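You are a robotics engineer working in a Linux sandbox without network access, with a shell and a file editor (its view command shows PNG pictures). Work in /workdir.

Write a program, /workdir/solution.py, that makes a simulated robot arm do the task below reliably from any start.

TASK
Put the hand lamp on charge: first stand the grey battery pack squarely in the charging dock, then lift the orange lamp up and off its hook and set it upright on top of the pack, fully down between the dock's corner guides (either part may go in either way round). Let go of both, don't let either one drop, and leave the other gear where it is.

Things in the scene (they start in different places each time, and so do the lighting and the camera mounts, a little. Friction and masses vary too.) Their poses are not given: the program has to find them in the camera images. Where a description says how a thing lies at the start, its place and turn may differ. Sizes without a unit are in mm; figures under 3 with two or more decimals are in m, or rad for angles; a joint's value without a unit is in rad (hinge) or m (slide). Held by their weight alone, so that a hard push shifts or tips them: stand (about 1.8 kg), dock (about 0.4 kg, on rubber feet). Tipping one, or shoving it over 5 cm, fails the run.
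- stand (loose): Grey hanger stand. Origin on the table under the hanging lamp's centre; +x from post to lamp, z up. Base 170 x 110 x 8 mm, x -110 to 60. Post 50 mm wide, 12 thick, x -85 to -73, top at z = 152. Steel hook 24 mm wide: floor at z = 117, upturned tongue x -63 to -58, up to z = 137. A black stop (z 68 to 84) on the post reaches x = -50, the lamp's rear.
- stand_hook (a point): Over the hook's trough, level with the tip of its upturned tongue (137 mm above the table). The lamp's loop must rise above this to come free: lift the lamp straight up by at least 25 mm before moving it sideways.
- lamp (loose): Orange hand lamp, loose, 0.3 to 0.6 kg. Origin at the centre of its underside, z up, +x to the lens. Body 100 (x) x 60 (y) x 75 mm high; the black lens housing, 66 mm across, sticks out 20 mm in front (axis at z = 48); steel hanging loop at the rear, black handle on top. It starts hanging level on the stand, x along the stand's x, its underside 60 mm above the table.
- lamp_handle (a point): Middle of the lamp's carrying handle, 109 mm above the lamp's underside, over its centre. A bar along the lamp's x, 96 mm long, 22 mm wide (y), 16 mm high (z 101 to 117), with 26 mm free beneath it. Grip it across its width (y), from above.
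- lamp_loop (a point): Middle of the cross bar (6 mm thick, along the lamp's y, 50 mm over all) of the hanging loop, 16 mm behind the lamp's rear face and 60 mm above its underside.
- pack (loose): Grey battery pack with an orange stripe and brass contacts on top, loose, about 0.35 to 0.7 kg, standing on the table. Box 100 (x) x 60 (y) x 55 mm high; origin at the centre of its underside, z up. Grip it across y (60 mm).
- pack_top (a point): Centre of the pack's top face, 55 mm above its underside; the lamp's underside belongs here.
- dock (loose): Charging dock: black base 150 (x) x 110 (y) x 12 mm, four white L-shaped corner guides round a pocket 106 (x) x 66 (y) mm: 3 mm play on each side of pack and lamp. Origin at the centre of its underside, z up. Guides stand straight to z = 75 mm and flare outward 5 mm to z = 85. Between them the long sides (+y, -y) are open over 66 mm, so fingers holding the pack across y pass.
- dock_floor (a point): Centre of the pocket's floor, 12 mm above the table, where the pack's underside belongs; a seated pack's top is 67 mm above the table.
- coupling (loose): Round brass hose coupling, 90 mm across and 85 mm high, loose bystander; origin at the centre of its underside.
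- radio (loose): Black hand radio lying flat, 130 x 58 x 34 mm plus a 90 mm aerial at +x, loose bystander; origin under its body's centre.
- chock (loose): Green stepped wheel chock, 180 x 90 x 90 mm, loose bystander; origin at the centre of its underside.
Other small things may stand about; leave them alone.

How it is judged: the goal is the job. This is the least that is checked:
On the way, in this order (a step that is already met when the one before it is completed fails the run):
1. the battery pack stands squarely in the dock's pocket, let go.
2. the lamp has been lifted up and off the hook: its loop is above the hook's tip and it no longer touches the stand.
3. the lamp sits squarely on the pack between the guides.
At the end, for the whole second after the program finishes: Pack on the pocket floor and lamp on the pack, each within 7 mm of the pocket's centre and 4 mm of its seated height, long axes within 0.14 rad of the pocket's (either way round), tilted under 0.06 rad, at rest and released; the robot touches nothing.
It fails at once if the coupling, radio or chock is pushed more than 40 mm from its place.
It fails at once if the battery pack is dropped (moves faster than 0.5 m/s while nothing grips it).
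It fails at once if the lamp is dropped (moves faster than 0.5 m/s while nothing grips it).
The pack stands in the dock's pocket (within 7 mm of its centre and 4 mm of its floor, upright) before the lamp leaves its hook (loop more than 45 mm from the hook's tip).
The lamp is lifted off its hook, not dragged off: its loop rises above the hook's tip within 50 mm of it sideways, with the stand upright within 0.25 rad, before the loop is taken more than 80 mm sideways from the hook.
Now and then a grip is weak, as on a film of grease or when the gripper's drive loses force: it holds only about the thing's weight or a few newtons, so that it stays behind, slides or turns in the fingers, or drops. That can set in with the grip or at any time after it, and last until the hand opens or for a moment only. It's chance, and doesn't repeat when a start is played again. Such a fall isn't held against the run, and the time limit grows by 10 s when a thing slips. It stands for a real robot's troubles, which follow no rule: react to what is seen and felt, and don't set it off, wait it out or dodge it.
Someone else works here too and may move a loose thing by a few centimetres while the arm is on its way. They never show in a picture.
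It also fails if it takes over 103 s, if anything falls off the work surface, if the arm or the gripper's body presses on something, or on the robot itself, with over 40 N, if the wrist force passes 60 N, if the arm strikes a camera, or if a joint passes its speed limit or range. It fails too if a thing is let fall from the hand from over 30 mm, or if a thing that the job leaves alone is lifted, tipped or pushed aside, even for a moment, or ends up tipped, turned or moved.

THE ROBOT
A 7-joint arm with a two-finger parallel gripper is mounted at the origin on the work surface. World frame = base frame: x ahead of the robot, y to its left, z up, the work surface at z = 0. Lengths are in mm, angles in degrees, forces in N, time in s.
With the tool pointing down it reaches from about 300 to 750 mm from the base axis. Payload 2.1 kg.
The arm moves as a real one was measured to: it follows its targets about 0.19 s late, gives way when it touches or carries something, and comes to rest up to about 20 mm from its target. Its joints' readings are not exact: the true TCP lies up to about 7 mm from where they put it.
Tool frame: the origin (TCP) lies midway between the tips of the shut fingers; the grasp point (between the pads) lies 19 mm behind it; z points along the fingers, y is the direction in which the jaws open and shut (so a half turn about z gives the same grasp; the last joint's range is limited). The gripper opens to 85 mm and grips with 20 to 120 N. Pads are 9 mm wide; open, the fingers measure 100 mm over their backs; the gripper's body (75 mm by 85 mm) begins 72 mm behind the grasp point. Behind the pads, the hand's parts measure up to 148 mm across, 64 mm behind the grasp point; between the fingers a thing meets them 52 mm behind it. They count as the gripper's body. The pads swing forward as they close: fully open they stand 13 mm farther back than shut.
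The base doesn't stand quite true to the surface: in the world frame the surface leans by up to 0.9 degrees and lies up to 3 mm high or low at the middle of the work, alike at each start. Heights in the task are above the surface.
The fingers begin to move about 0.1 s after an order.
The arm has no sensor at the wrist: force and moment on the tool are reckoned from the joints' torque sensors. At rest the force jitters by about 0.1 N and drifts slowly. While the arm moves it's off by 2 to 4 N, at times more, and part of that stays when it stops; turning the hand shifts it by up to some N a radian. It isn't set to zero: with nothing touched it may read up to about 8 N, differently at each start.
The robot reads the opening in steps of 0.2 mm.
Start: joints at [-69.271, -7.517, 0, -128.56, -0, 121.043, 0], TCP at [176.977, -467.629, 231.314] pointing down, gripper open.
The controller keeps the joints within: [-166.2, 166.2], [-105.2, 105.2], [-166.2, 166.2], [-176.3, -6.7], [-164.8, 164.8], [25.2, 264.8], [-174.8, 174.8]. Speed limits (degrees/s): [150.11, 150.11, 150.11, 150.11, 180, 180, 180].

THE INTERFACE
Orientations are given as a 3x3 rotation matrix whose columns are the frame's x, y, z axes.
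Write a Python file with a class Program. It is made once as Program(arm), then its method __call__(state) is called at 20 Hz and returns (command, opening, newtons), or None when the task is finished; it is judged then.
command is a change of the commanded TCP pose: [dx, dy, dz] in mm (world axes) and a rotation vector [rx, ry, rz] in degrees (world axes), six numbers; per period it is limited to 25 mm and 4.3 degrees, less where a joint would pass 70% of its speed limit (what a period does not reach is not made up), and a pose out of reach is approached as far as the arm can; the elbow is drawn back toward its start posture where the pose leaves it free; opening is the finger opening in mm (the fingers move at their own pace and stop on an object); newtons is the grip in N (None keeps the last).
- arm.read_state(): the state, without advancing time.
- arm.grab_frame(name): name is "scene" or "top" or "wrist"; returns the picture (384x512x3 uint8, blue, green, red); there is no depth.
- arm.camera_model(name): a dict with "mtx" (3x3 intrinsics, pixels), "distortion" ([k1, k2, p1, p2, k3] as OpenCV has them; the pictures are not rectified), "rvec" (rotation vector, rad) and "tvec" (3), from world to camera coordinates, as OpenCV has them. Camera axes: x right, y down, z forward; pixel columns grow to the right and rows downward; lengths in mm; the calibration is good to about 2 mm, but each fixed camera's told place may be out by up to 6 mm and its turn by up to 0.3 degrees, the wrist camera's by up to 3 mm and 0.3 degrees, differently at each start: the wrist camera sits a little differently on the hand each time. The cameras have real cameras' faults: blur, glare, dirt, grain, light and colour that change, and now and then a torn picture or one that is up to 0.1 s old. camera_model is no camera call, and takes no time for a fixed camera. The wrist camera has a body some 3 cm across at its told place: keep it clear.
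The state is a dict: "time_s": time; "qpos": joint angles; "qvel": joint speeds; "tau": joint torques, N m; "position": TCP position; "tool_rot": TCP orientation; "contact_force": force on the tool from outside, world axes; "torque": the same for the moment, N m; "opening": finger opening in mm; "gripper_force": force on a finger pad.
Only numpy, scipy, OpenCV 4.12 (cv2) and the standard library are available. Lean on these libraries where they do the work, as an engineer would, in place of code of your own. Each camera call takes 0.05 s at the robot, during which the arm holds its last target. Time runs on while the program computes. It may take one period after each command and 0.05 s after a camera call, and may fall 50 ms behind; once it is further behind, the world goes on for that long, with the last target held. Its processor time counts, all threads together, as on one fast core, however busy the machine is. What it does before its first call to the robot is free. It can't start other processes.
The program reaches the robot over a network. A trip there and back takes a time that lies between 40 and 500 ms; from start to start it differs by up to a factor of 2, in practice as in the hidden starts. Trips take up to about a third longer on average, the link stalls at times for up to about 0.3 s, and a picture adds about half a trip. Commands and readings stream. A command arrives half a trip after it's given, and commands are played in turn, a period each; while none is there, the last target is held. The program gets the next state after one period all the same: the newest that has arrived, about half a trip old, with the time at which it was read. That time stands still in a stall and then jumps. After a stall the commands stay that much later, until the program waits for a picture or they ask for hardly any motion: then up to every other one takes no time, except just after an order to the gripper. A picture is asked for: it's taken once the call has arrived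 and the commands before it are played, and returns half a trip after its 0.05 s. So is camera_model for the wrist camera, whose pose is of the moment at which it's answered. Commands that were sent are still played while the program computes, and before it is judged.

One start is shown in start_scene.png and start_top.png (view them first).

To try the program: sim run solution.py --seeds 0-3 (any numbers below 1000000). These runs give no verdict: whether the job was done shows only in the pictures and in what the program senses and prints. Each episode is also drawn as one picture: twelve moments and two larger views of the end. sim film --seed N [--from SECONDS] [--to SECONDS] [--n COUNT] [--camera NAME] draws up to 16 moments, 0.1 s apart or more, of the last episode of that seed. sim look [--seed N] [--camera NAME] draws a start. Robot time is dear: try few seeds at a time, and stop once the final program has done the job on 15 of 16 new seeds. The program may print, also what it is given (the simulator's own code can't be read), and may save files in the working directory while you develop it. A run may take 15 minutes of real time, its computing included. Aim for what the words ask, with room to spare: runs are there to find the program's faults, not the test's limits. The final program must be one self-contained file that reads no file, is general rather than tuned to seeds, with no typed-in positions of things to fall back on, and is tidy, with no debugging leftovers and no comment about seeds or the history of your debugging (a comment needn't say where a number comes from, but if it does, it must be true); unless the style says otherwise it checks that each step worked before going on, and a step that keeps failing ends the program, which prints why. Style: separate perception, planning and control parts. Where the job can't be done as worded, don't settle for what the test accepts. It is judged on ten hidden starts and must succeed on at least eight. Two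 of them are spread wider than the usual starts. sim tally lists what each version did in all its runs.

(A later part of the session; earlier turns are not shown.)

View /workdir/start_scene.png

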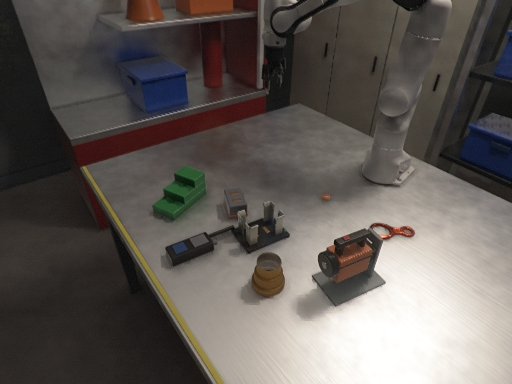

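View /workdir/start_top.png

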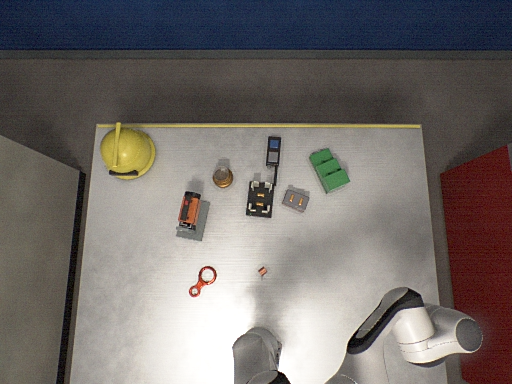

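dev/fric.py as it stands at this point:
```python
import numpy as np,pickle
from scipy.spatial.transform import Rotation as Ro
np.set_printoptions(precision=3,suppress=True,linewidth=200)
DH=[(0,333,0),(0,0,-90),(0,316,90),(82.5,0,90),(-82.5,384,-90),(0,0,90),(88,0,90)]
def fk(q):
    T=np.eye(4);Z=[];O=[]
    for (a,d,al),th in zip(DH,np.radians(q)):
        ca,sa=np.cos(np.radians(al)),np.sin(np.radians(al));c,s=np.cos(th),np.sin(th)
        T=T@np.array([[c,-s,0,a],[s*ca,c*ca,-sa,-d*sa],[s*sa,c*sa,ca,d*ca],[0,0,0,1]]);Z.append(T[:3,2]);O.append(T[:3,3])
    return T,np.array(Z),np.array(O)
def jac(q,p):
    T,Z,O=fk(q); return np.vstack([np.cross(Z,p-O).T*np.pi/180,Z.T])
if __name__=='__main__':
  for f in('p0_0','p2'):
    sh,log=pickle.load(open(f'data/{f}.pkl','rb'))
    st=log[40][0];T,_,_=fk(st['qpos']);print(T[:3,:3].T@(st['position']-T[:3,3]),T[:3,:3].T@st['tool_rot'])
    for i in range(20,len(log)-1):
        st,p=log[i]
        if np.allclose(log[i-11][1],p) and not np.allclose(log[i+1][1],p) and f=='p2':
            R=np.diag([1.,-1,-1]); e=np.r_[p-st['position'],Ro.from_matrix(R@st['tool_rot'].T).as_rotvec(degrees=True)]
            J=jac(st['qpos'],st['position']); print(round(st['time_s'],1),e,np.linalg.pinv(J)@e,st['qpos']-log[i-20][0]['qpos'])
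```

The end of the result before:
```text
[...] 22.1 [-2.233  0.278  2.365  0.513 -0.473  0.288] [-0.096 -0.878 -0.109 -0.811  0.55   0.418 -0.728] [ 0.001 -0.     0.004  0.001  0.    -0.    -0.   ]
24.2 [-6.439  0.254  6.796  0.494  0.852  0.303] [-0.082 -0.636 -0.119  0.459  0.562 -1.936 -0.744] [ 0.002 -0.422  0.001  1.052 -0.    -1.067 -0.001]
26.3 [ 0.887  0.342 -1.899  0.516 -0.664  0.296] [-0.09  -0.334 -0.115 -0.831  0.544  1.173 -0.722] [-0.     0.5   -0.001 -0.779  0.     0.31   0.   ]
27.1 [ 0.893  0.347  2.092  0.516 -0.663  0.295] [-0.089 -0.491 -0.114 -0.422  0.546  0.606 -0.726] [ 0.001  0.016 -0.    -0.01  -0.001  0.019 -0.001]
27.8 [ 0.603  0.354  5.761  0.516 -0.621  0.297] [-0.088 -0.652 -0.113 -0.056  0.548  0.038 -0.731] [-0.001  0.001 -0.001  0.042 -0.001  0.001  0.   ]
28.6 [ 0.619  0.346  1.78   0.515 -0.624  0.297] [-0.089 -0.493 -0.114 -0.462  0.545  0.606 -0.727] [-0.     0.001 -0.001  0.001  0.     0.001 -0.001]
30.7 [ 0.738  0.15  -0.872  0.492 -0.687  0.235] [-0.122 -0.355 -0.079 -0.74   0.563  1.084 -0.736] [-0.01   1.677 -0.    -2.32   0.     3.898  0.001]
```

```bash
cd /workdir; cat > dev/fric2.py <<'E'
import sys;sys.path.insert(0,'dev')
from fric import *
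sh,log=pickle.load(open('data/p2.pkl','rb'))
Kq=np.diag([40,30,50,25,35,25,10.])
for kx,back in((400,191),(750,191),(750,0)):
  print(kx,back)
  for i in range(20,len(log)-1):
    st,p=log[i]
    if np.allclose(log[i-11][1],p) and not np.allclose(log[i+1][1],p):
        R=np.diag([1.,-1,-1]); e=np.r_[p-st['position'],Ro.from_matrix(R@st['tool_rot'].T).as_rotvec(degrees=True)]
        eq=np.radians(np.linalg.pinv(jac(st['qpos'],st['position']))@e)
        J=jac(st['qpos'],st['position']-back*st['tool_rot'][:,2]); J[:3]*=180/np.pi/1000
        K=Kq+J.T@np.diag([kx]*3+[15]*3)@J
        dq=st['qpos']-log[i-20][0]['qpos']
        print(round(st['time_s'],1),K@eq,(np.sign(dq)*(abs(dq)>.03)).astype(int))
E
python3 dev/fric2.py
```

```text
400 191
3.1 [ 0.55  -0.257  0.49   1.127 -0.786 -0.957 -0.33 ] [ 1  1 -1  1 -1 -1 -1]
6.2 [ 0.661 -0.199  0.499  1.181 -0.284 -0.959  0.323] [ 1  1 -1  1 -1 -1  1]
8.9 [ 0.582 -1.907  0.574 -0.772  0.695  0.119 -0.368] [-1 -1 -1 -1  1  0 -1]
11.3 [ 0.572  0.025  0.615  1.169  0.713  0.13  -0.375] [0 1 0 1 0 0 0]
13.4 [ 0.579 -1.816  0.57  -0.797  0.689  0.112 -0.368] [ 0 -1  0 -1  0  0  0]
14.2 [ 0.583 -1.291  0.573 -0.093  0.69   0.229 -0.37 ] [ 0 -1  0 -1  0  0  0]
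14.9 [ 0.592 -0.75   0.582  0.587  0.695  0.34  -0.371] [0 0 0 0 0 0 0]
15.7 [ 0.588 -1.292  0.579 -0.092  0.691  0.23  -0.369] [0 0 0 0 0 0 0]
17.8 [ 0.831 -1.216  0.869  0.005  0.709  0.235  0.489] [1 0 1 0 1 0 1]
19.9 [-0.251 -1.295 -0.286 -0.089  0.33   0.228 -0.378] [-1  0 -1  0  0  0 -1]
20.6 [ 0.746 -1.287  0.752 -0.09   0.428  0.227 -0.303] [0 0 0 0 0 0 0]
21.4 [ 0.727 -1.282  0.739 -0.078  0.488  0.228 -0.131] [0 0 1 0 0 0 0]
22.1 [-0.295 -1.288 -0.325 -0.088  0.39   0.226 -0.202] [0 0 0 0 0 0 0]
24.2 [-0.278 -1.809 -0.331  1.014  0.398 -0.974 -0.209] [ 0 -1  0  1  0 -1  0]
26.3 [-0.281 -0.01  -0.322 -0.643  0.387  0.565 -0.203] [ 0  1  0 -1  0  1  0]
27.1 [-0.279 -0.963 -0.32   0.285  0.388  0.456 -0.204] [0 0 0 0 0 0 0]
27.8 [-0.277 -1.843 -0.317  1.111  0.389  0.318 -0.205] [0 0 0 1 0 0 0]
28.6 [-0.278 -0.892 -0.319  0.187  0.387  0.428 -0.205] [0 0 0 0 0 0 0]
30.7 [-0.343 -0.226 -0.321 -0.45   0.391  0.557 -0.19 ] [ 0  1  0 -1  0  1  0]
750 191
3.1 [ 0.715 -0.9    0.666  1.838 -0.77  -0.776 -0.33 ] [ 1  1 -1  1 -1 -1 -1]
6.2 [ 1.169 -0.841  1.018  1.895 -0.235 -0.764  0.323] [ 1  1 -1  1 -1 -1  1]
8.9 [ 0.897 -2.724  0.89  -0.919  0.729 -0.108 -0.368] [-1 -1 -1 -1  1  0 -1]
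11.3 [ 0.897 -0.205  0.938  1.786  0.746  0.347 -0.375] [0 1 0 1 0 0 0]
13.4 [ 0.891 -2.581  0.882 -0.971  0.723 -0.115 -0.368] [ 0 -1  0 -1  0  0  0]
14.2 [ 0.897 -1.906  0.888  0.028  0.724  0.157 -0.37 ] [ 0 -1  0 -1  0  0  0]
14.9 [ 0.913 -1.204  0.904  0.99   0.729  0.419 -0.371] [0 0 0 0 0 0 0]
15.7 [ 0.907 -1.907  0.898  0.03   0.725  0.158 -0.369] [0 0 0 0 0 0 0]
17.8 [ 1.682 -1.811  1.722  0.165  0.801  0.185  0.489] [1 0 1 0 1 0 1]
19.9 [-0.564 -1.912 -0.599  0.034  0.296  0.155 -0.378] [-1  0 -1  0  0  0 -1]
20.6 [ 1.185 -1.899  1.192  0.033  0.476  0.156 -0.303] [0 0 0 0 0 0 0]
21.4 [ 1.229 -1.894  1.242  0.048  0.543  0.159 -0.131] [0 0 1 0 0 0 0]
22.1 [-0.561 -1.902 -0.592  0.034  0.361  0.153 -0.202] [0 0 0 0 0 0 0]
24.2 [-0.541 -3.294 -0.595  1.921  0.367 -0.894 -0.209] [ 0 -1  0  1  0 -1  0]
26.3 [-0.539  0.288 -0.581 -1.041  0.359  0.456 -0.203] [ 0  1  0 -1  0  1  0]
27.1 [-0.537 -1.426 -0.579  0.543  0.359  0.469 -0.204] [0 0 0 0 0 0 0]
27.8 [-0.533 -3.013 -0.575  1.96   0.359  0.437 -0.205] [0 0 0 1 0 0 0]
28.6 [-0.535 -1.302 -0.577  0.383  0.358  0.427 -0.205] [0 0 0 0 0 0 0]
30.7 [-0.623 -0.103 -0.6   -0.72   0.369  0.472 -0.19 ] [ 0  1  0 -1  0  1  0]
750 0
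3.1 [-0.285 -0.927 -0.33   1.057 -1.049 -1.313 -0.33 ] [ 1  1 -1  1 -1 -1 -1]
6.2 [ 0.682 -0.824  0.573  1.174 -0.097 -1.25   0.323] [ 1  1 -1  1 -1 -1  1]
8.9 [ 2.    -1.64   1.989 -1.61   1.419 -0.89  -0.368] [-1 -1 -1 -1  1  0 -1]
11.3 [ 2.06  -0.793  2.111  2.445  1.431  1.006 -0.375] [0 1 0 1 0 0 0]
13.4 [ 1.986 -1.519  1.973 -1.657  1.407 -0.888 -0.368] [ 0 -1  0 -1  0  0  0]
14.2 [ 1.997 -1.423  1.984 -0.072  1.404 -0.032 -0.37 ] [ 0 -1  0 -1  0  0  0]
14.9 [ 2.023 -1.293  2.01   1.462  1.41   0.802 -0.371] [0 0 0 0 0 0 0]
15.7 [ 2.007 -1.425  1.994 -0.068  1.408 -0.03  -0.369] [0 0 0 0 0 0 0]
17.8 [ 2.387 -1.403  2.419  0.144  1.676  0.067  0.489] [1 0 1 0 1 0 1]
19.9 [ 0.118 -1.436  0.085 -0.054  0.374 -0.036 -0.378] [-1  0 -1  0  0  0 -1]
20.6 [ 1.862 -1.431  1.865 -0.056  1.061 -0.033 -0.303] [0 0 0 0 0 0 0]
21.4 [ 1.913 -1.43   1.921 -0.033  1.173 -0.023 -0.131] [0 0 1 0 0 0 0]
22.1 [ 0.129 -1.428  0.099 -0.056  0.473 -0.039 -0.202] [0 0 0 0 0 0 0]
24.2 [ 0.145 -2.648  0.095  0.606  0.484 -2.028 -0.209] [ 0 -1  0  1  0 -1  0]
26.3 [ 0.151  0.375  0.111 -0.593  0.48   0.768 -0.203] [ 0  1  0 -1  0  1  0]
27.1 [ 0.154 -1.333  0.114  0.985  0.476  0.775 -0.204] [0 0 0 0 0 0 0]
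27.8 [ 0.158 -2.886  0.119  2.336  0.474  0.685 -0.205] [0 0 0 1 0 0 0]
28.6 [ 0.155 -1.182  0.115  0.768  0.477  0.684 -0.205] [0 0 0 0 0 0 0]
30.7 [ 0.035 -0.084  0.056 -0.192  0.438  0.766 -0.19 ] [ 0  1  0 -1  0  1  0]
```

```bash
cd /workdir; mkdir -p src; cat > src/a_head.py <<'E'
"""Put the hand lamp on charge: the pack into the dock, then the lamp from its hook onto the pack.

Perception fits box models of the things to the edges in the pictures, planning turns the fitted
poses into grasps and routes, control makes the soft arm follow them, and Job strings the steps
together and checks each. Lengths are in mm, angles in degrees, poses are 4x4 matrices.
"""
import itertools
from collections import deque, namedtuple

import cv2
import numpy as np
from scipy import ndimage
from scipy.optimize import least_squares
from scipy.spatial.transform import Rotation

cv2.setNumThreads(1)
inv, norm = np.linalg.inv, np.linalg.norm


# ------------------------------------------------------------------------------------ geometry

def pose(position=(0, 0, 0), rotation=None, yaw=0.0):
    T = np.eye(4)
    T[:3, :3] = turn((0, 0, yaw)) if rotation is None else rotation
    T[:3, 3] = position
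    return T


def turn(rotvec):
    return cv2.Rodrigues(np.radians(np.asarray(rotvec, float)))[0]


def apply(T, points):
    return np.asarray(points) @ T[:3, :3].T + T[:3, 3]


def nudged(T, twist):
    """T shifted by twist[:3] and turned about its own origin by twist[3:], in world axes."""
    return pose(T[:3, 3] + twist[:3], turn(twist[3:]) @ T[:3, :3])


def difference(A, B):
    """The twist that takes B to A."""
    rotvec = Rotation.from_matrix(A[:3, :3] @ B[:3, :3].T).as_rotvec(degrees=True)
    return np.r_[A[:3, 3] - B[:3, 3], rotvec]


def close(A, B, distance, angle):
    twist = difference(A, B)
    return norm(twist[:3]) < distance and norm(twist[3:]) < angle


def at_height(T, z):
    return pose((T[0, 3], T[1, 3], z), T[:3, :3])


def raised(T, dz):
    return at_height(T, T[2, 3] + dz)


def yaw_of(T):
    return np.degrees(np.arctan2(T[1, 0], T[0, 0]))


def tilt_of(T):
    return np.degrees(np.arccos(np.clip(T[2, 2], -1, 1)))


def levelled(T):
    return pose(T[:3, 3], yaw=yaw_of(T))


def facing(T, direction):
    """T or T half turned about its z, whichever has its x nearer to the direction."""
    return T if T[:2, 0] @ direction[:2] >= 0 else T @ pose(yaw=180)


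E
cat > src/b_perc.py <<'E'
# ---------------------------------------------------------------------------- perception: models

# A material is (least brightness, most brightness, redness). Edges against UNKNOWN are not used.
TABLE, BLACK, GREY, WHITE, ORANGE, BRASS, UNKNOWN = range(7)
MATERIALS = np.array([(0.4, 3, 0), (0, 0.3, 0), (0.35, 1, 0), (1.05, 3, 0),
                      (0.35, 1.2, 1), (0.35, 2, 1), (0, 3, 0)])

Part = namedtuple("Part", "centre axes material bevel")


def box(x, y, z, material, bevel=0.0, lean=(0, 0)):
    """A box between the given limits, its top shifted by `lean` against its bottom."""
    limits = np.array([x, y, z], float)
    axes = np.diag(np.ptp(limits, axis=1) / 2)
    axes[:2, 2] = np.divide(lean, 2)
    return Part(limits.mean(axis=1) + np.r_[axes[:2, 2], 0], axes, material, bevel)


def moved(parts, T):
    return [p._replace(centre=apply(T, p.centre), axes=T[:3, :3] @ p.axes) for p in parts]


def contacts(z):
    return [box((x - 6, x + 6), (-15, 15), (z - 1, z + 0.4), BRASS) for x in (-20, 20)]


def guide(sx, sy):
    """The dock's corner guide on the given sides: two walls, each with a flared lip."""
    end = np.multiply(sx, (53, 57)), np.multiply(sy, (13, 37))
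    side = np.multiply(sx, (33, 57)), np.multiply(sy, (33, 37))
    return [box(*end, (12, 75), WHITE), box(*end, (75, 85), WHITE, lean=(5 * sx, 0)),
            box(*side, (12, 75), WHITE), box(*side, (75, 85), WHITE, lean=(0, 5 * sy))]


def hand_parts(opening):
    """Generous boxes round the gripper, in the tool frame; they only hide things."""
    parts = [box((-24, 24), (-80, 80), (-150, -68), UNKNOWN)]
    for side in (-1, 1):
        inner = opening / 2 - 3
        parts += [box((-9, 9), (side * inner, side * (inner + 15)), (-70, 1), UNKNOWN),
                  box((-15, 15), (side * inner, side * (inner + 28)), (-70, -38), UNKNOWN)]
    return parts


class Shape:
    """A thing's boxes, with points spread along their edges."""

    def __init__(self, name, parts, symmetric):
        self.name, self.parts, self.symmetric = name, parts, symmetric
        rows = []
        for part in parts:
            if part.material == UNKNOWN:
                continue
            faces = inv(part.axes)
            faces /= norm(faces, axis=1, keepdims=True)
            for i, sj, sk in itertools.product(range(3), (-1, 1), (-1, 1)):
                j, k = (i + 1) % 3, (i + 2) % 3
                half = norm(part.axes[:, i])
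                middle = part.centre + sj * part.axes[:, j] + sk * part.axes[:, k]
                count = int((half - part.bevel) / (1.5 if part.material == BRASS else 2.5))
                for u in (2 * np.arange(count) + 1) / max(count, 1) - 1:
                    along = part.axes[:, i] / half
                    rows.append(np.r_[middle + u * (half - part.bevel) * along, along,
                                      sj * faces[j], sk * faces[k], part.bevel])
        self.points, self.along, self.face_a, self.face_b, self.bevel = np.split(
            np.array(rows), [3, 6, 9, 12], axis=1)


PACK = Shape("pack", [box((-50, 50), (-30, 30), (0, 55), GREY, bevel=2),
                      box((-50.4, 50.4), (-30.4, 30.4), (6, 16), ORANGE, bevel=2),
                      *contacts(55)], symmetric=True)
DOCK = Shape("dock", [box((-75, 75), (-55, 55), (0, 12), BLACK, bevel=1), *contacts(12),
                      *(p for sx in (-1, 1) for sy in (-1, 1) for p in guide(sx, sy))],
             symmetric=True)
LAMP = Shape("lamp", [box((-50, 50), (-30, 30), (0, 75), ORANGE, bevel=3),
                      box((-48, 48), (-11, 11), (101, 117), BLACK, bevel=2),
                      box((22, 38), (-7, 7), (117, 120), ORANGE),
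                      box((-48, -36), (-9, 9), (75, 101), UNKNOWN),
                      box((36, 48), (-9, 9), (75, 101), UNKNOWN),
                      box((50, 70), (-33, 33), (15, 81), UNKNOWN),
                      box((-70, -62), (-26, 26), (56, 64), UNKNOWN),
                      box((-70, -50), (-26, -18), (56, 64), UNKNOWN),
                      box((-70, -50), (18, 26), (56, 64), UNKNOWN)], symmetric=False)
STAND_PARTS = [box((-110, 60), (-55, 55), (0, 8), GREY),
               box((-85, -73), (-25, 25), (8, 152), GREY),
               box((-73, -57), (-13, 13), (110, 137), UNKNOWN)]
HANGING_HEIGHT = 60
HUNG_LAMP = Shape("lamp on its stand",
                  STAND_PARTS + moved(LAMP.parts, pose((0, 0, HANGING_HEIGHT))), symmetric=False)


# --------------------------------------------------------------------------- perception: fitting

Edges = namedtuple("Edges", "points across contrast")
Fit = namedtuple("Fit", "pose quality")


class View:
    """A picture as brightness and redness, with its camera and the parts that may hide things."""

    def __init__(self, picture, model, camera=None, clutter=()):
        self.K = np.asarray(model["mtx"], float)
        self.camera = camera_pose(model) if camera is None else camera
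        self.from_world, self.clutter = inv(self.camera), list(clutter)
        if np.any(model["distortion"]):
            picture = cv2.undistort(picture, self.K, np.asarray(model["distortion"], float))
        bgr = picture.astype(np.float32)
        level = np.median(bgr[60:260:4, 100:420:4], axis=(0, 1)) + 1
        blue, green, red = cv2.split(bgr / level.astype(np.float32))
        self.features = cv2.merge([(blue + green + red) / 3, red - blue])
        self.size = np.array(picture.shape[1::-1])
        self._gradients = {}

    def gradients(self, blur):
        """Brightness x, y and redness x, y slopes, in units of a just credible edge's."""
        if blur not in self._gradients:
            smooth = cv2.GaussianBlur(self.features, (0, 0), blur)
            dx, dy = (cv2.Sobel(smooth, cv2.CV_32F, *d, scale=1 / 8) for d in ((1, 0), (0, 1)))
            noise = np.median(np.abs(dx[::4, ::4])) + np.median(np.abs(dy[::4, ::4]))
            floor = 1.5 * noise + (0.01 + 0.02 * cv2.blur(smooth[..., 0], (9, 9))) / blur
            slopes = dx[..., 0], dy[..., 0], dx[..., 1], dy[..., 1]
            self._gradients[blur] = cv2.merge([s / floor for s in slopes])
        return self._gradients[blur]

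    def project(self, points):
        p = apply(self.from_world, points) @ self.K.T
        return p[..., :2] / p[..., 2:]


def camera_pose(model):
    rotation = cv2.Rodrigues(np.asarray(model["rvec"], float))[0]
    return inv(pose(np.ravel(model["tvec"]), rotation))


def cast(parts, eye, targets):
    """For each ray from the eye, the first material hit and where (1 is at the target)."""
    to_unit = inv(np.array([p.axes for p in parts]))
    start = np.einsum("mij,mj->im", to_unit, eye - np.array([p.centre for p in parts]))[..., None]
    step = (to_unit.transpose(1, 0, 2) @ (targets - eye).T + 1e-12).astype(np.float32)
    middle, half = -start.astype(np.float32) / step, 1 / np.abs(step)
    enter, leave = (middle - half).max(axis=0), (middle + half).min(axis=0)
    enter[(enter > leave) | (enter < 0)] = np.inf
    reach = enter.min(axis=0)
    material = np.array([p.material for p in parts])[enter.argmin(axis=0)]
    return np.where(np.isfinite(reach), material, TABLE), reach


def visible_edges(shape, T, view, every=1):
    """The shape's edge points that part two materials in the view, in the shape's frame."""
    eye = apply(inv(T), view.camera[:3, 3])
    rays = shape.points - eye
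    front = ((rays * shape.face_a).sum(1) < 0) | ((rays * shape.face_b).sum(1) < 0)
    pick = np.flatnonzero(front)[::every]
    points, rays, along = shape.points[pick], rays[pick], shape.along[pick]
    depth = norm(rays, axis=1, keepdims=True)
    side = np.cross(along, rays)
    side /= norm(side, axis=1, keepdims=True) + 1e-9
    offsets = np.array([0, -0.2, 0.2, -1.5, 1.5])[:, None, None] * side * depth / view.K[0, 0]
    material, reach = cast(shape.parts + moved(view.clutter, inv(T)), eye,
                           (points + offsets).reshape(-1, 3))
    _, a, b, beyond_a, beyond_b = material.reshape(5, -1)
    keep = ((reach[:len(pick)] > 1 - 1 / depth[:, 0]) & (a != b) & (a == beyond_a)
            & (b == beyond_b) & (a != UNKNOWN) & (b != UNKNOWN))

    # A rounded edge's outline lies inside the sharp box's.
    on_a, on_b = ((side * f[pick]).sum(1, keepdims=True) for f in (shape.face_a, shape.face_b))
    inset = shape.bevel[pick] * (on_a * on_b > 0) * (np.abs(on_a + on_b) - 1)
    points = points - side * np.sign(on_a + on_b) * inset

    pixels = view.project(apply(T, points))
    keep &= np.all((pixels > 4) & (pixels < view.size - 5), axis=1)
    tangent = view.project(apply(T, points + along)) - pixels
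    across = tangent[:, ::-1] * (1, -1)
    across *= np.sign(((view.project(apply(T, points + side)) - pixels) * across).sum(1))[:, None]
    across /= norm(across, axis=1, keepdims=True) + 1e-9
    A, B = MATERIALS[a], MATERIALS[b]
    contrast = np.c_[1.0 * (B[:, 0] > A[:, 1]) - (A[:, 0] > B[:, 1]), B[:, 2] - A[:, 2]]
    contrast /= np.maximum(norm(contrast, axis=1, keepdims=True), 1)
    return Edges(points[keep], across[keep], contrast[keep])


def response(gradients, pixels, edges):
    """Slope across each edge, in the sense its materials call for, at pixels[edge, trial]."""
    g = cv2.remap(gradients, pixels.astype(np.float32), None, cv2.INTER_LINEAR)
    either_way = ~edges.contrast.any(axis=1)
    contrast = np.where(either_way[:, None], (0.5, 0), edges.contrast)
    weights = (contrast[:, :, None] * edges.across[:, None, :]).reshape(-1, 4, 1)
    slope = (g @ weights.astype(np.float32))[..., 0]
    slope[either_way] = np.abs(slope[either_way])
    return slope


def search(shape, view, centre, reach, yaws, step, count):
    """The best few poses on a grid of shifts (up to reach in x, y) and turns about the centre."""
    axes = [np.arange(-(r // step), r // step + 1) * step for r in np.broadcast_to(reach, 2)]
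    shifts = np.stack(np.meshgrid(*axes, [0], indexing="ij"), axis=-1).reshape(-1, 3)
    pixel = norm(centre[:3, 3] - view.camera[:3, 3]) / view.K[0, 0]
    g = view.gradients(float(np.clip(round(0.5 * step / pixel), 1, 4)))
    g = g / np.sqrt(1 + cv2.transform(g * g, np.ones((1, 4))))[..., None]
    to_picture = (view.K @ view.from_world[:3]).astype(np.float32)
    shifted = to_picture[:, :3] @ shifts.T.astype(np.float32)
    scores = np.zeros((len(yaws), len(shifts)))
    for i, yaw in enumerate(yaws):
        T = nudged(centre, (0, 0, 0, 0, 0, yaw))
        edges = visible_edges(shape, T, view, every=3)
        if len(edges.points) > 5:
            base = apply(to_picture, apply(T, edges.points)).T.astype(np.float32)
            u, v, w = base[:, :, None] + shifted[:, None, :]
            scores[i] = response(g, cv2.merge([u / w, v / w]), edges).mean(axis=0)
    best = scores.max(axis=0).reshape(len(axes[0]), -1)
    peaks = np.flatnonzero(best == ndimage.maximum_filter(best, 5))
    peaks = peaks[np.argsort(-best.flat[peaks])[:count]]
    return [nudged(centre, np.r_[shifts[k], 0, 0, yaws[scores[:, k].argmax()]]) for k in peaks]


def match(view, T, edges, span):
    """Where, within span pixels across each edge, the picture has one, and if it has."""
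    trials = np.arange(-span - 0.5, span + 1, 0.5)
    pixels = view.project(apply(T, edges.points))
    slope = response(view.gradients(0.8),
                     pixels[:, None] + trials[:, None] * edges.across[:, None], edges)
    before, here, after = slope[:, :-2], slope[:, 1:-1], slope[:, 2:]
    merit = np.where((here >= before) & (here > after) & (here > 0.7), here, 0)
    merit = np.sqrt(merit) * np.exp(-0.5 * (trials[1:-1] / span) ** 2)
    best = np.arange(len(pixels)), merit.argmax(axis=1)
    bend = np.minimum(before[best] - 2 * here[best] + after[best], -1e-6)
    offset = trials[1:-1][best[1]] + 0.25 * (before[best] - after[best]) / bend
    return pixels + offset[:, None] * edges.across, merit[best] > 0


def refine(shape, views, T, prior, spread, spans):
    """Pull the shape's edges onto the pictures', the pose held to within `spread` of the prior."""
    for span in spans:
        pairs = []
        for view in views:
            edges = visible_edges(shape, T, view)
            if len(edges.points) > 15:
                pixels, found = match(view, T, edges, span)
                pairs.append((view, edges.points[found], edges.across[found], pixels[found]))
        total = sum(len(pair[1]) for pair in pairs)
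        if total < 15:
            return Fit(T, 0.0)
        scale, start, strayed = 0.4 + 0.12 * span, T, difference(T, prior)

        def residuals(twist):
            trial = nudged(start, twist)
            r = np.concatenate([((view.project(apply(trial, points)) - pixels) * across).sum(1)
                                for view, points, across, pixels in pairs]) / scale
            robust = np.sign(r) * np.sqrt(np.log1p(r * r))
            return np.r_[robust * np.sqrt(100 / total), (strayed + twist) / spread]

        T = nudged(start, least_squares(residuals, np.zeros(6), method="lm", x_scale=1.0,
                                        ftol=1e-3, xtol=1e-3, max_nfev=60).x)
    return Fit(T, quality(shape, views, T))


def quality(shape, views, T):
    """The share of the shape's visible edge points that the pictures confirm."""
    confirmed, expected = 0.0, 5.0
    for view in views:
        edges = visible_edges(shape, T, view)
        if len(edges.points):
            weight = np.where(edges.contrast.any(axis=1), 1, 0.4)
            confirmed += weight @ match(view, T, edges, 1)[1]
            expected += weight.sum()
    return confirmed / expected


E
cat > dev/viz.py <<'E'
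import cv2,numpy as np,pickle,glob,time
np.set_printoptions(precision=2,suppress=True,linewidth=200)
def p6(T): return np.r_[T[:3,3],Rotation.from_matrix(T[:3,:3]).as_euler('xyz',degrees=True)]
def overlay(img,view,items,size=600,pad=12,wire=False,txt='',full=False):
    P=np.vstack([view.project(apply(T,s.points)) for s,T in items[:1]]); c=(P.min(0)+P.max(0))/2; w=(P.max(0)-P.min(0)).max()+2*pad
    if full: c=np.array([256,192]);w=512
    k=size/w; M=np.array([[k,0,size/2-k*c[0]],[0,k,size/2-k*c[1]]])
    im=cv2.warpAffine((255*(img/255.)**.65).astype('u1'),M,(size,size),flags=cv2.INTER_CUBIC)
    for s,T in items:
        e=visible_edges(s,T,view)
        if not len(e.points): continue
        f=match(view,T,e,1)[1]
        for p,ok in zip(view.project(apply(T,e.points)),f):
            cv2.circle(im,tuple(((M@np.r_[p,1])*8).astype(int).tolist()),10,(0,255,0) if ok else (255,0,255),-1,cv2.LINE_AA,3)
    cv2.putText(im,txt,(4,14),0,.45,(0,255,255))
    return im
def mont(ims,n,fn='m.png'):
    ims=list(ims)
    while len(ims)%n: ims.append(np.zeros_like(ims[0]))
    cv2.imwrite(fn,np.vstack([np.hstack(ims[i:i+n]) for i in range(0,len(ims),n)]))
def load(*fs):
    g={}
    for f in fs: exec(compile(open(f).read(),f,'exec'),g)
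    return g
E
cat > dev/t1.py <<'E'
for f in('src/a_head.py','src/b_perc.py','dev/viz.py'): exec(compile(open(f).read(),f,'exec'))
sh=pickle.load(open('data/p0_0.pkl','rb'))[0]; s5=pickle.load(open('data/p2.pkl','rb'))[0]
def V(s): return View(s[1],s[2],clutter=moved(hand_parts(s[3]['opening']),pose(s[3]['position'],s[3]['tool_rot'])))
ims=[]
SP=np.array([50,50,8,1,1,30.])
for shape,s,c in[(DOCK,sh[6],(500,250,0)),(DOCK,sh[5],(500,250,0)),(DOCK,s5[5],(560,-80,0)),(PACK,sh[8],(500,-220,0)),(PACK,sh[3],(500,-220,0)),(PACK,sh[4],(500,-220,0)),(HUNG_LAMP,sh[7],(500,-60,0)),(HUNG_LAMP,sh[3],(500,-60,0)),(HUNG_LAMP,s5[2],(530,-350,0))]:
    t=time.process_time(); v=V(s); t1=time.process_time()
    C=search(shape,v,pose(c),90,np.arange(-90,90,6),4,3); t2=time.process_time()
    F=[refine(shape,[v],T,T,SP,(5,3,2)) for T in C]; f=max(F,key=lambda f:f.quality)
    print(shape.name,len(shape.points),p6(f.pose),[round(x.quality,2) for x in F],np.diff([t,t1,t2,time.process_time()]))
    ims.append(overlay(s[1],v,[(shape,f.pose)]))
mont(ims,3)
E
export OMP_NUM_THREADS=1; python3 dev/t1.py
```

View /workdir/m.png

```text
dock 1024 [513.94 291.44  -2.46  -0.64  -1.23   3.39] [np.float64(0.92), np.float64(0.32), np.float64(0.18)] [0.01 0.26 0.09]
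dock 1024 [514.4  290.64  -2.77  -0.93  -1.11   3.19] [np.float64(0.93), np.float64(0.23), np.float64(0.36)] [0.   0.19 0.08]
dock 1024 [569.35 -76.18  -0.41  -0.68  -1.17 -12.51] [np.float64(0.95), np.float64(0.2), np.float64(0.15)] [0.   0.19 0.07]
pack 396 [ 530.71 -217.03   -0.63    0.14    0.24   20.9 ] [np.float64(0.86), np.float64(0.44), np.float64(0.37)] [0.   0.08 0.05]
pack 396 [ 533.18 -217.04   -1.2    -1.29   -0.1    20.77] [np.float64(0.85), np.float64(0.4), np.float64(0.44)] [0.   0.07 0.05]
pack 396 [ 541.   -216.62   -0.81   -0.98   -0.72   20.88] [np.float64(0.79), np.float64(0.67), np.float64(0.43)] [0.   0.08 0.04]
lamp on its stand 664 [532.28 -22.95  -0.32  -1.23  -0.37  24.21] [np.float64(0.71), np.float64(0.24), np.float64(0.24)] [0.   0.11 0.07]
lamp on its stand 664 [522.88 -23.02  -4.36  -1.04  -1.88  23.63] [np.float64(0.63), np.float64(0.14), np.float64(0.17)] [0.   0.11 0.06]
lamp on its stand 664 [ 534.65 -317.92    1.23    0.67   -0.62  -10.  ] [np.float64(0.48), np.float64(0.33), np.float64(0.39)] [0.   0.11 0.07]
```

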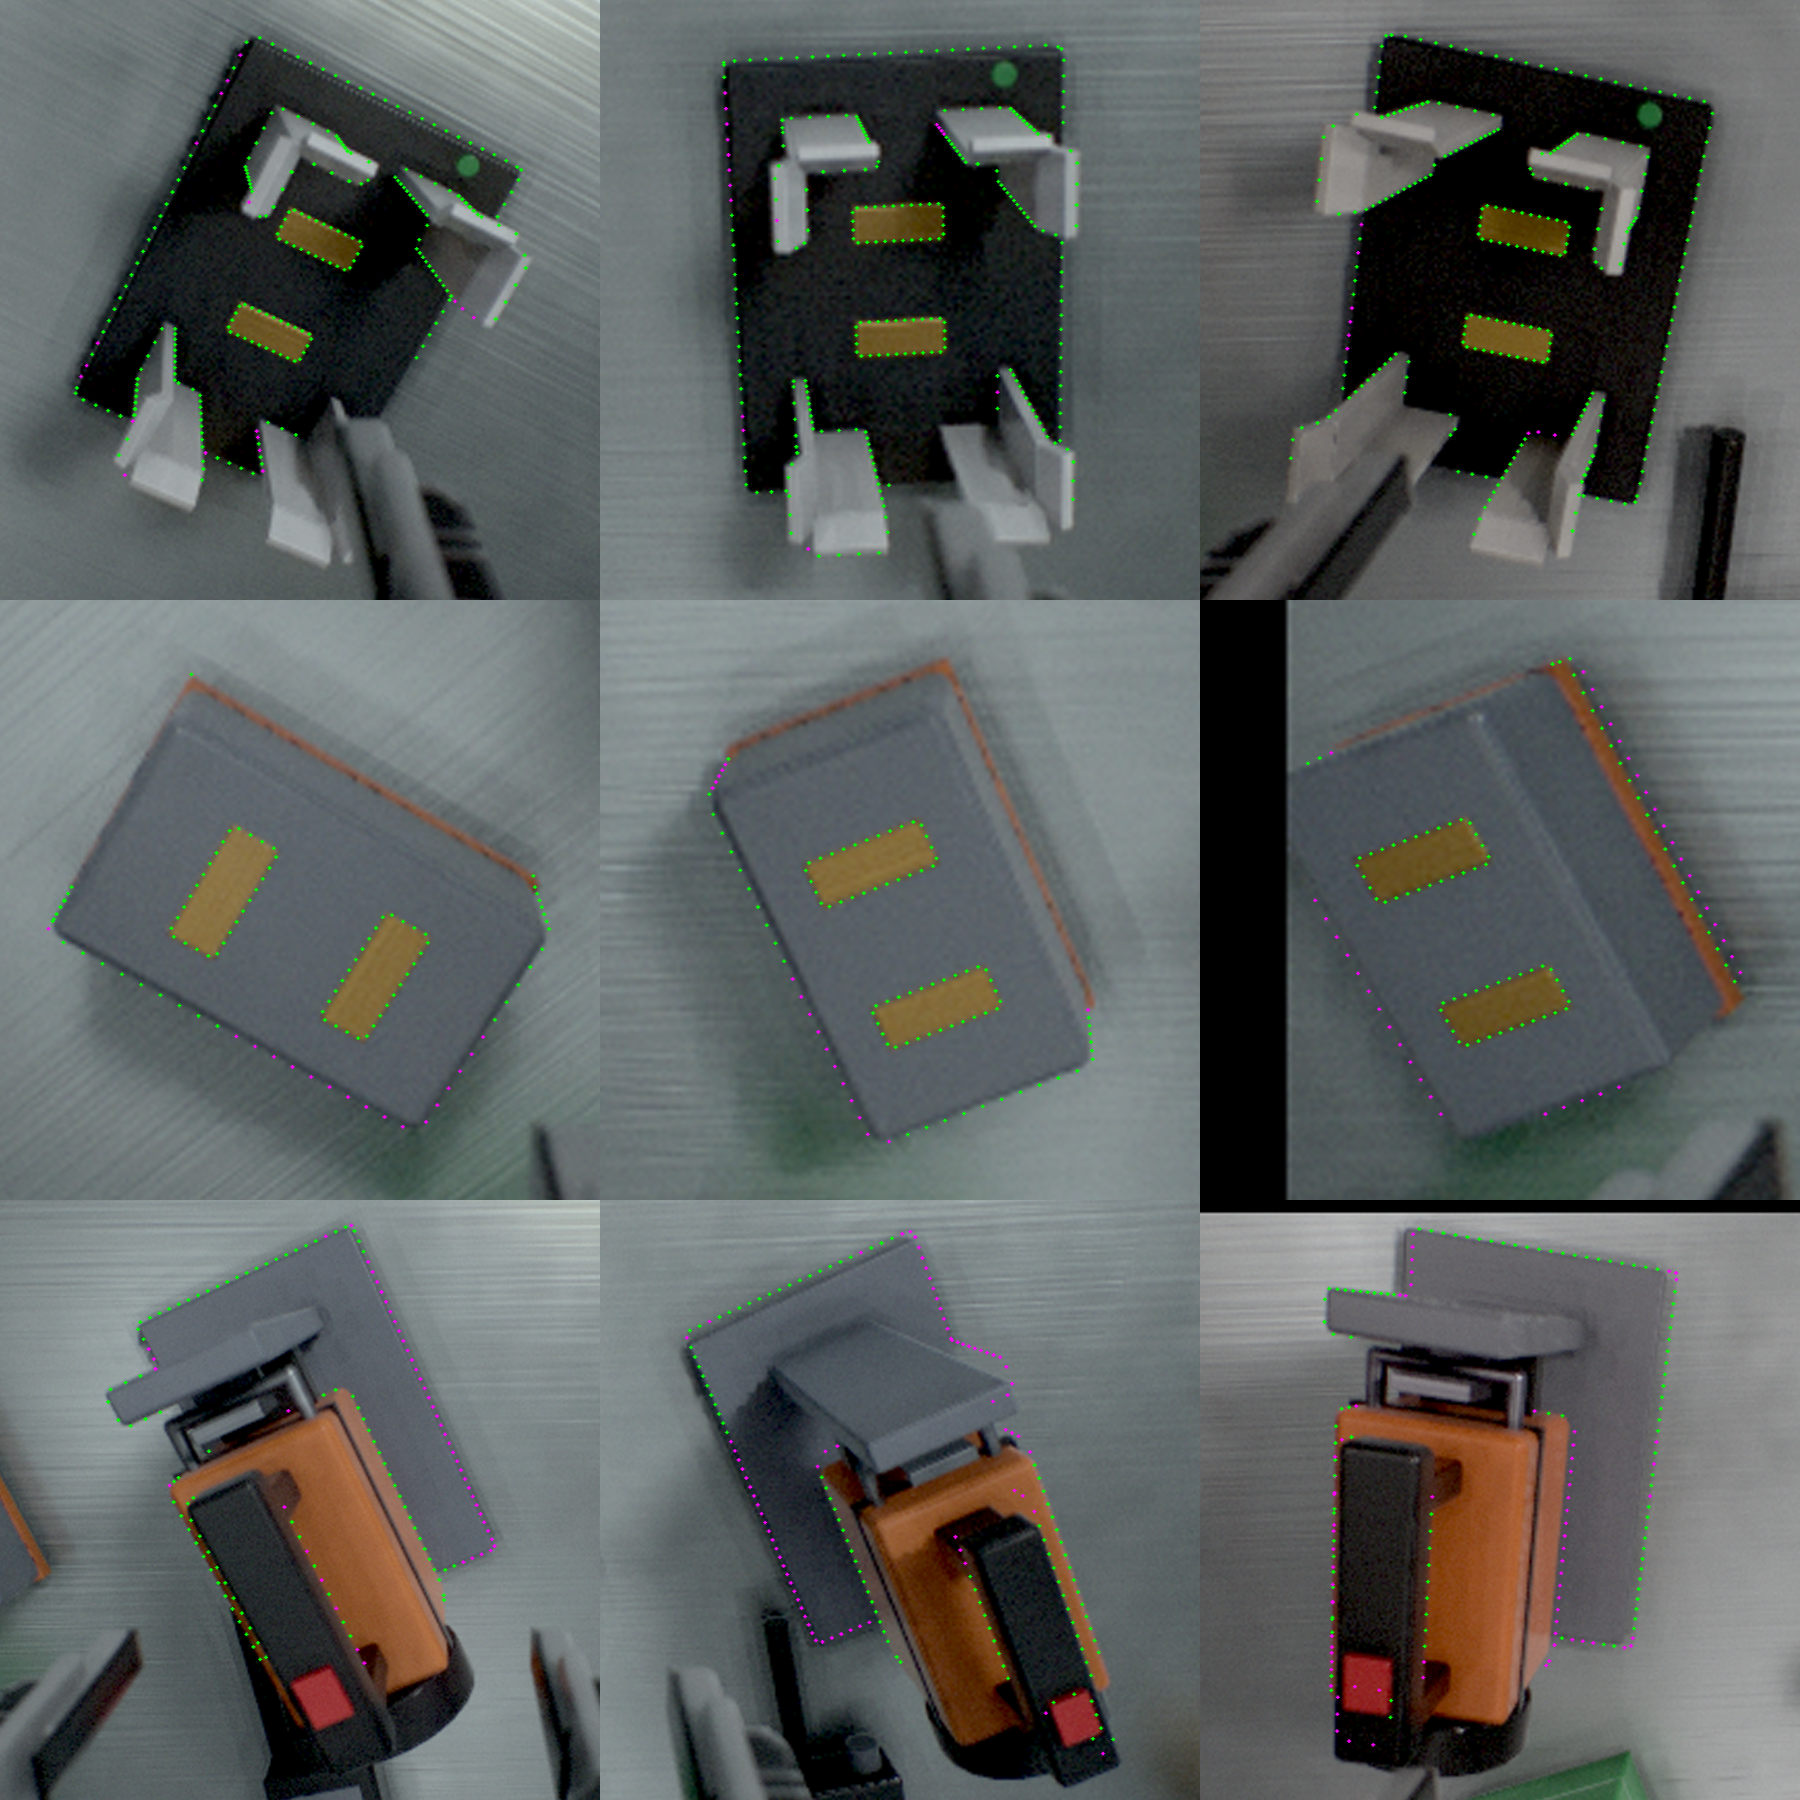

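```bash
cd /workdir; cat > dev/t2.py <<'E'
for f in('src/a_head.py','src/b_perc.py','dev/viz.py'): exec(compile(open(f).read(),f,'exec'))
sh=pickle.load(open('data/p0_0.pkl','rb'))[0]; s5=pickle.load(open('data/p2.pkl','rb'))[0]
def V(s): return View(s[1],s[2],clutter=moved(hand_parts(s[3]['opening']),pose(s[3]['position'],s[3]['tool_rot'])))
SP=np.array([50,50,8,1,1,30.])
R={}
for nm,S,items in(('1',sh,[(DOCK,(514,290,0),3,(0,1,4,5,6)),(PACK,(533,-217,0),21,(0,1,3,4,7,8)),(HUNG_LAMP,(530,-23,0),24,(0,1,3,4,5,7,8))]),('5',s5,[(DOCK,(569,-76,0),-12,(0,1,2,4,5)),(HUNG_LAMP,(534,-318,0),-10,(0,1,2))])):
  for shape,c,yaw,idx in items:
    for i in idx:
        s=S[i];v=V(s);C=search(shape,v,pose(c,yaw=yaw),24,np.arange(-9,10,3),3,2)
        f=max([refine(shape,[v],T,T,SP,(4,2,2)) for T in C],key=lambda f:f.quality); R[nm,shape.name,i]=f.pose,v,s[1]
        print(nm,shape.name,s[0],s[3]['position'].round(),p6(f.pose),round(f.quality,2))
def ortho(key,o,a,b,W,H,k=4):
    T,v,img=R[key]; u,w=np.meshgrid(np.arange(W*k)/k,np.arange(H*k)/k)
    P=np.array(o)+u[...,None]*np.array(a)+w[...,None]*np.array(b)
    im=cv2.remap((255*(img/255.)**.6).astype('u1'),v.project(apply(T,P)).astype('f4'),None,cv2.INTER_CUBIC)
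    for x in range(0,W,10): im[::3,x*k]=(0,255,255)
    for x in range(0,H,10): im[x*k,::3]=(0,255,255)
    return im
mont([ortho(('1','lamp on its stand',7),(-80,50,179),(1,0,0),(0,-1,0),160,100),ortho(('1','lamp on its stand',7),(-80,50,135),(1,0,0),(0,-1,0),160,100),ortho(('5','lamp on its stand',2),(-80,30,150),(1,0,0),(0,0,-1),160,100),
 ortho(('1','pack',4),(-80,30,80),(1,0,0),(0,0,-1),160,100),ortho(('1','dock',5),(-80,50,85),(1,0,0),(0,-1,0),160,100),ortho(('1','dock',5),(-80,50,12),(1,0,0),(0,-1,0),160,100),
 ortho(('1','dock',6),(-80,50,85),(1,0,0),(0,-1,0),160,100),ortho(('5','dock',5),(-80,50,85),(1,0,0),(0,-1,0),160,100),ortho(('1','pack',8),(-80,50,55),(1,0,0),(0,-1,0),160,100)],3)
E
export OMP_NUM_THREADS=1; python3 dev/t2.py
```

View /workdir/m.png

```text
1 dock top [ 177. -467.  227.] [503.73 302.9   -0.39  -0.37  -0.69   2.09] 0.96
1 dock scene [ 177. -467.  227.] [510.96 296.71  -8.77  -0.07  -1.08   2.44] 0.88
1 dock wrist [459.   1. 299.] [506.71 292.13  -4.99  -0.27  -1.04   3.18] 0.78
1 dock wrist [448. 219. 298.] [514.38 290.64  -2.73  -0.9   -1.13   3.18] 0.93
1 dock wrist [494. 219. 218.] [513.96 291.48  -2.58  -0.62  -1.22   3.38] 0.93
1 pack top [ 177. -467.  227.] [ 527.34 -199.8     0.52   -0.01   -0.18   19.77] 0.86
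1 pack scene [ 177. -467.  227.] [ 523.07 -225.43  -20.08    0.05    0.13   17.59] 0.9
1 pack wrist [ 452. -200.  297.] [ 533.39 -217.4    -1.31   -1.64   -0.14   20.62] 0.8
1 pack wrist [459.   1. 299.] [ 541.02 -216.65   -0.81   -1.02   -0.71   20.85] 0.79
1 pack wrist [503.   1. 218.] [ 541.16 -223.52   -7.93   -0.18    0.97   20.09] 0.55
1 pack wrist [ 496. -199.  218.] [ 530.7  -216.98   -0.54    0.16    0.22   20.92] 0.85
1 lamp on its stand top [ 177. -467.  227.] [522.19  -6.7   13.34   0.04   1.09  23.16] 0.93
1 lamp on its stand scene [ 177. -467.  227.] [518.99 -28.15 -20.15  -0.18  -1.42  24.8 ] 0.67
1 lamp on its stand wrist [ 452. -200.  297.] [527.65 -20.43  -4.16  -0.87  -0.59  24.13] 0.73
1 lamp on its stand wrist [459.   1. 299.] [532.1  -20.48  -2.37  -0.47  -0.    24.  ] 0.75
1 lamp on its stand wrist [448. 219. 298.] [539.95 -18.01   7.3   -0.97  -1.03  24.83] 0.84
1 lamp on its stand wrist [503.   1. 218.] [531.35 -20.69   2.79   0.54  -0.5   24.61] 0.58
1 lamp on its stand wrist [ 496. -199.  218.] [522.95 -23.9   -2.89  -1.29   0.31  23.8 ] 0.61
5 dock top [ 177. -467.  227.] [566.2  -70.52   1.93  -0.43  -0.57 -14.14] 0.98
5 dock scene [ 177. -467.  227.] [571.29 -72.16   3.91  -0.2   -0.94 -13.87] 0.88
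5 dock wrist [ 542. -229.  256.] [561.19 -77.89  -3.41  -0.93  -0.78 -12.58] 0.89
5 dock wrist [546.  -4. 257.] [569.3  -77.11  -0.49  -0.67  -1.17 -12.59] 0.95
5 dock wrist [543.   4. 205.] [569.35 -76.18  -0.42  -0.68  -1.17 -12.51] 0.95
5 lamp on its stand top [ 177. -467.  227.] [ 532.63 -311.25    6.18   -0.3     0.33  -11.5 ] 0.87
5 lamp on its stand scene [ 177. -467.  227.] [ 539.08 -335.12   -6.09   -1.03   -0.83   -5.16] 0.55
5 lamp on its stand wrist [ 542. -229.  256.] [ 534.55 -318.03   -1.87    0.84   -0.57   -9.86] 0.61
```

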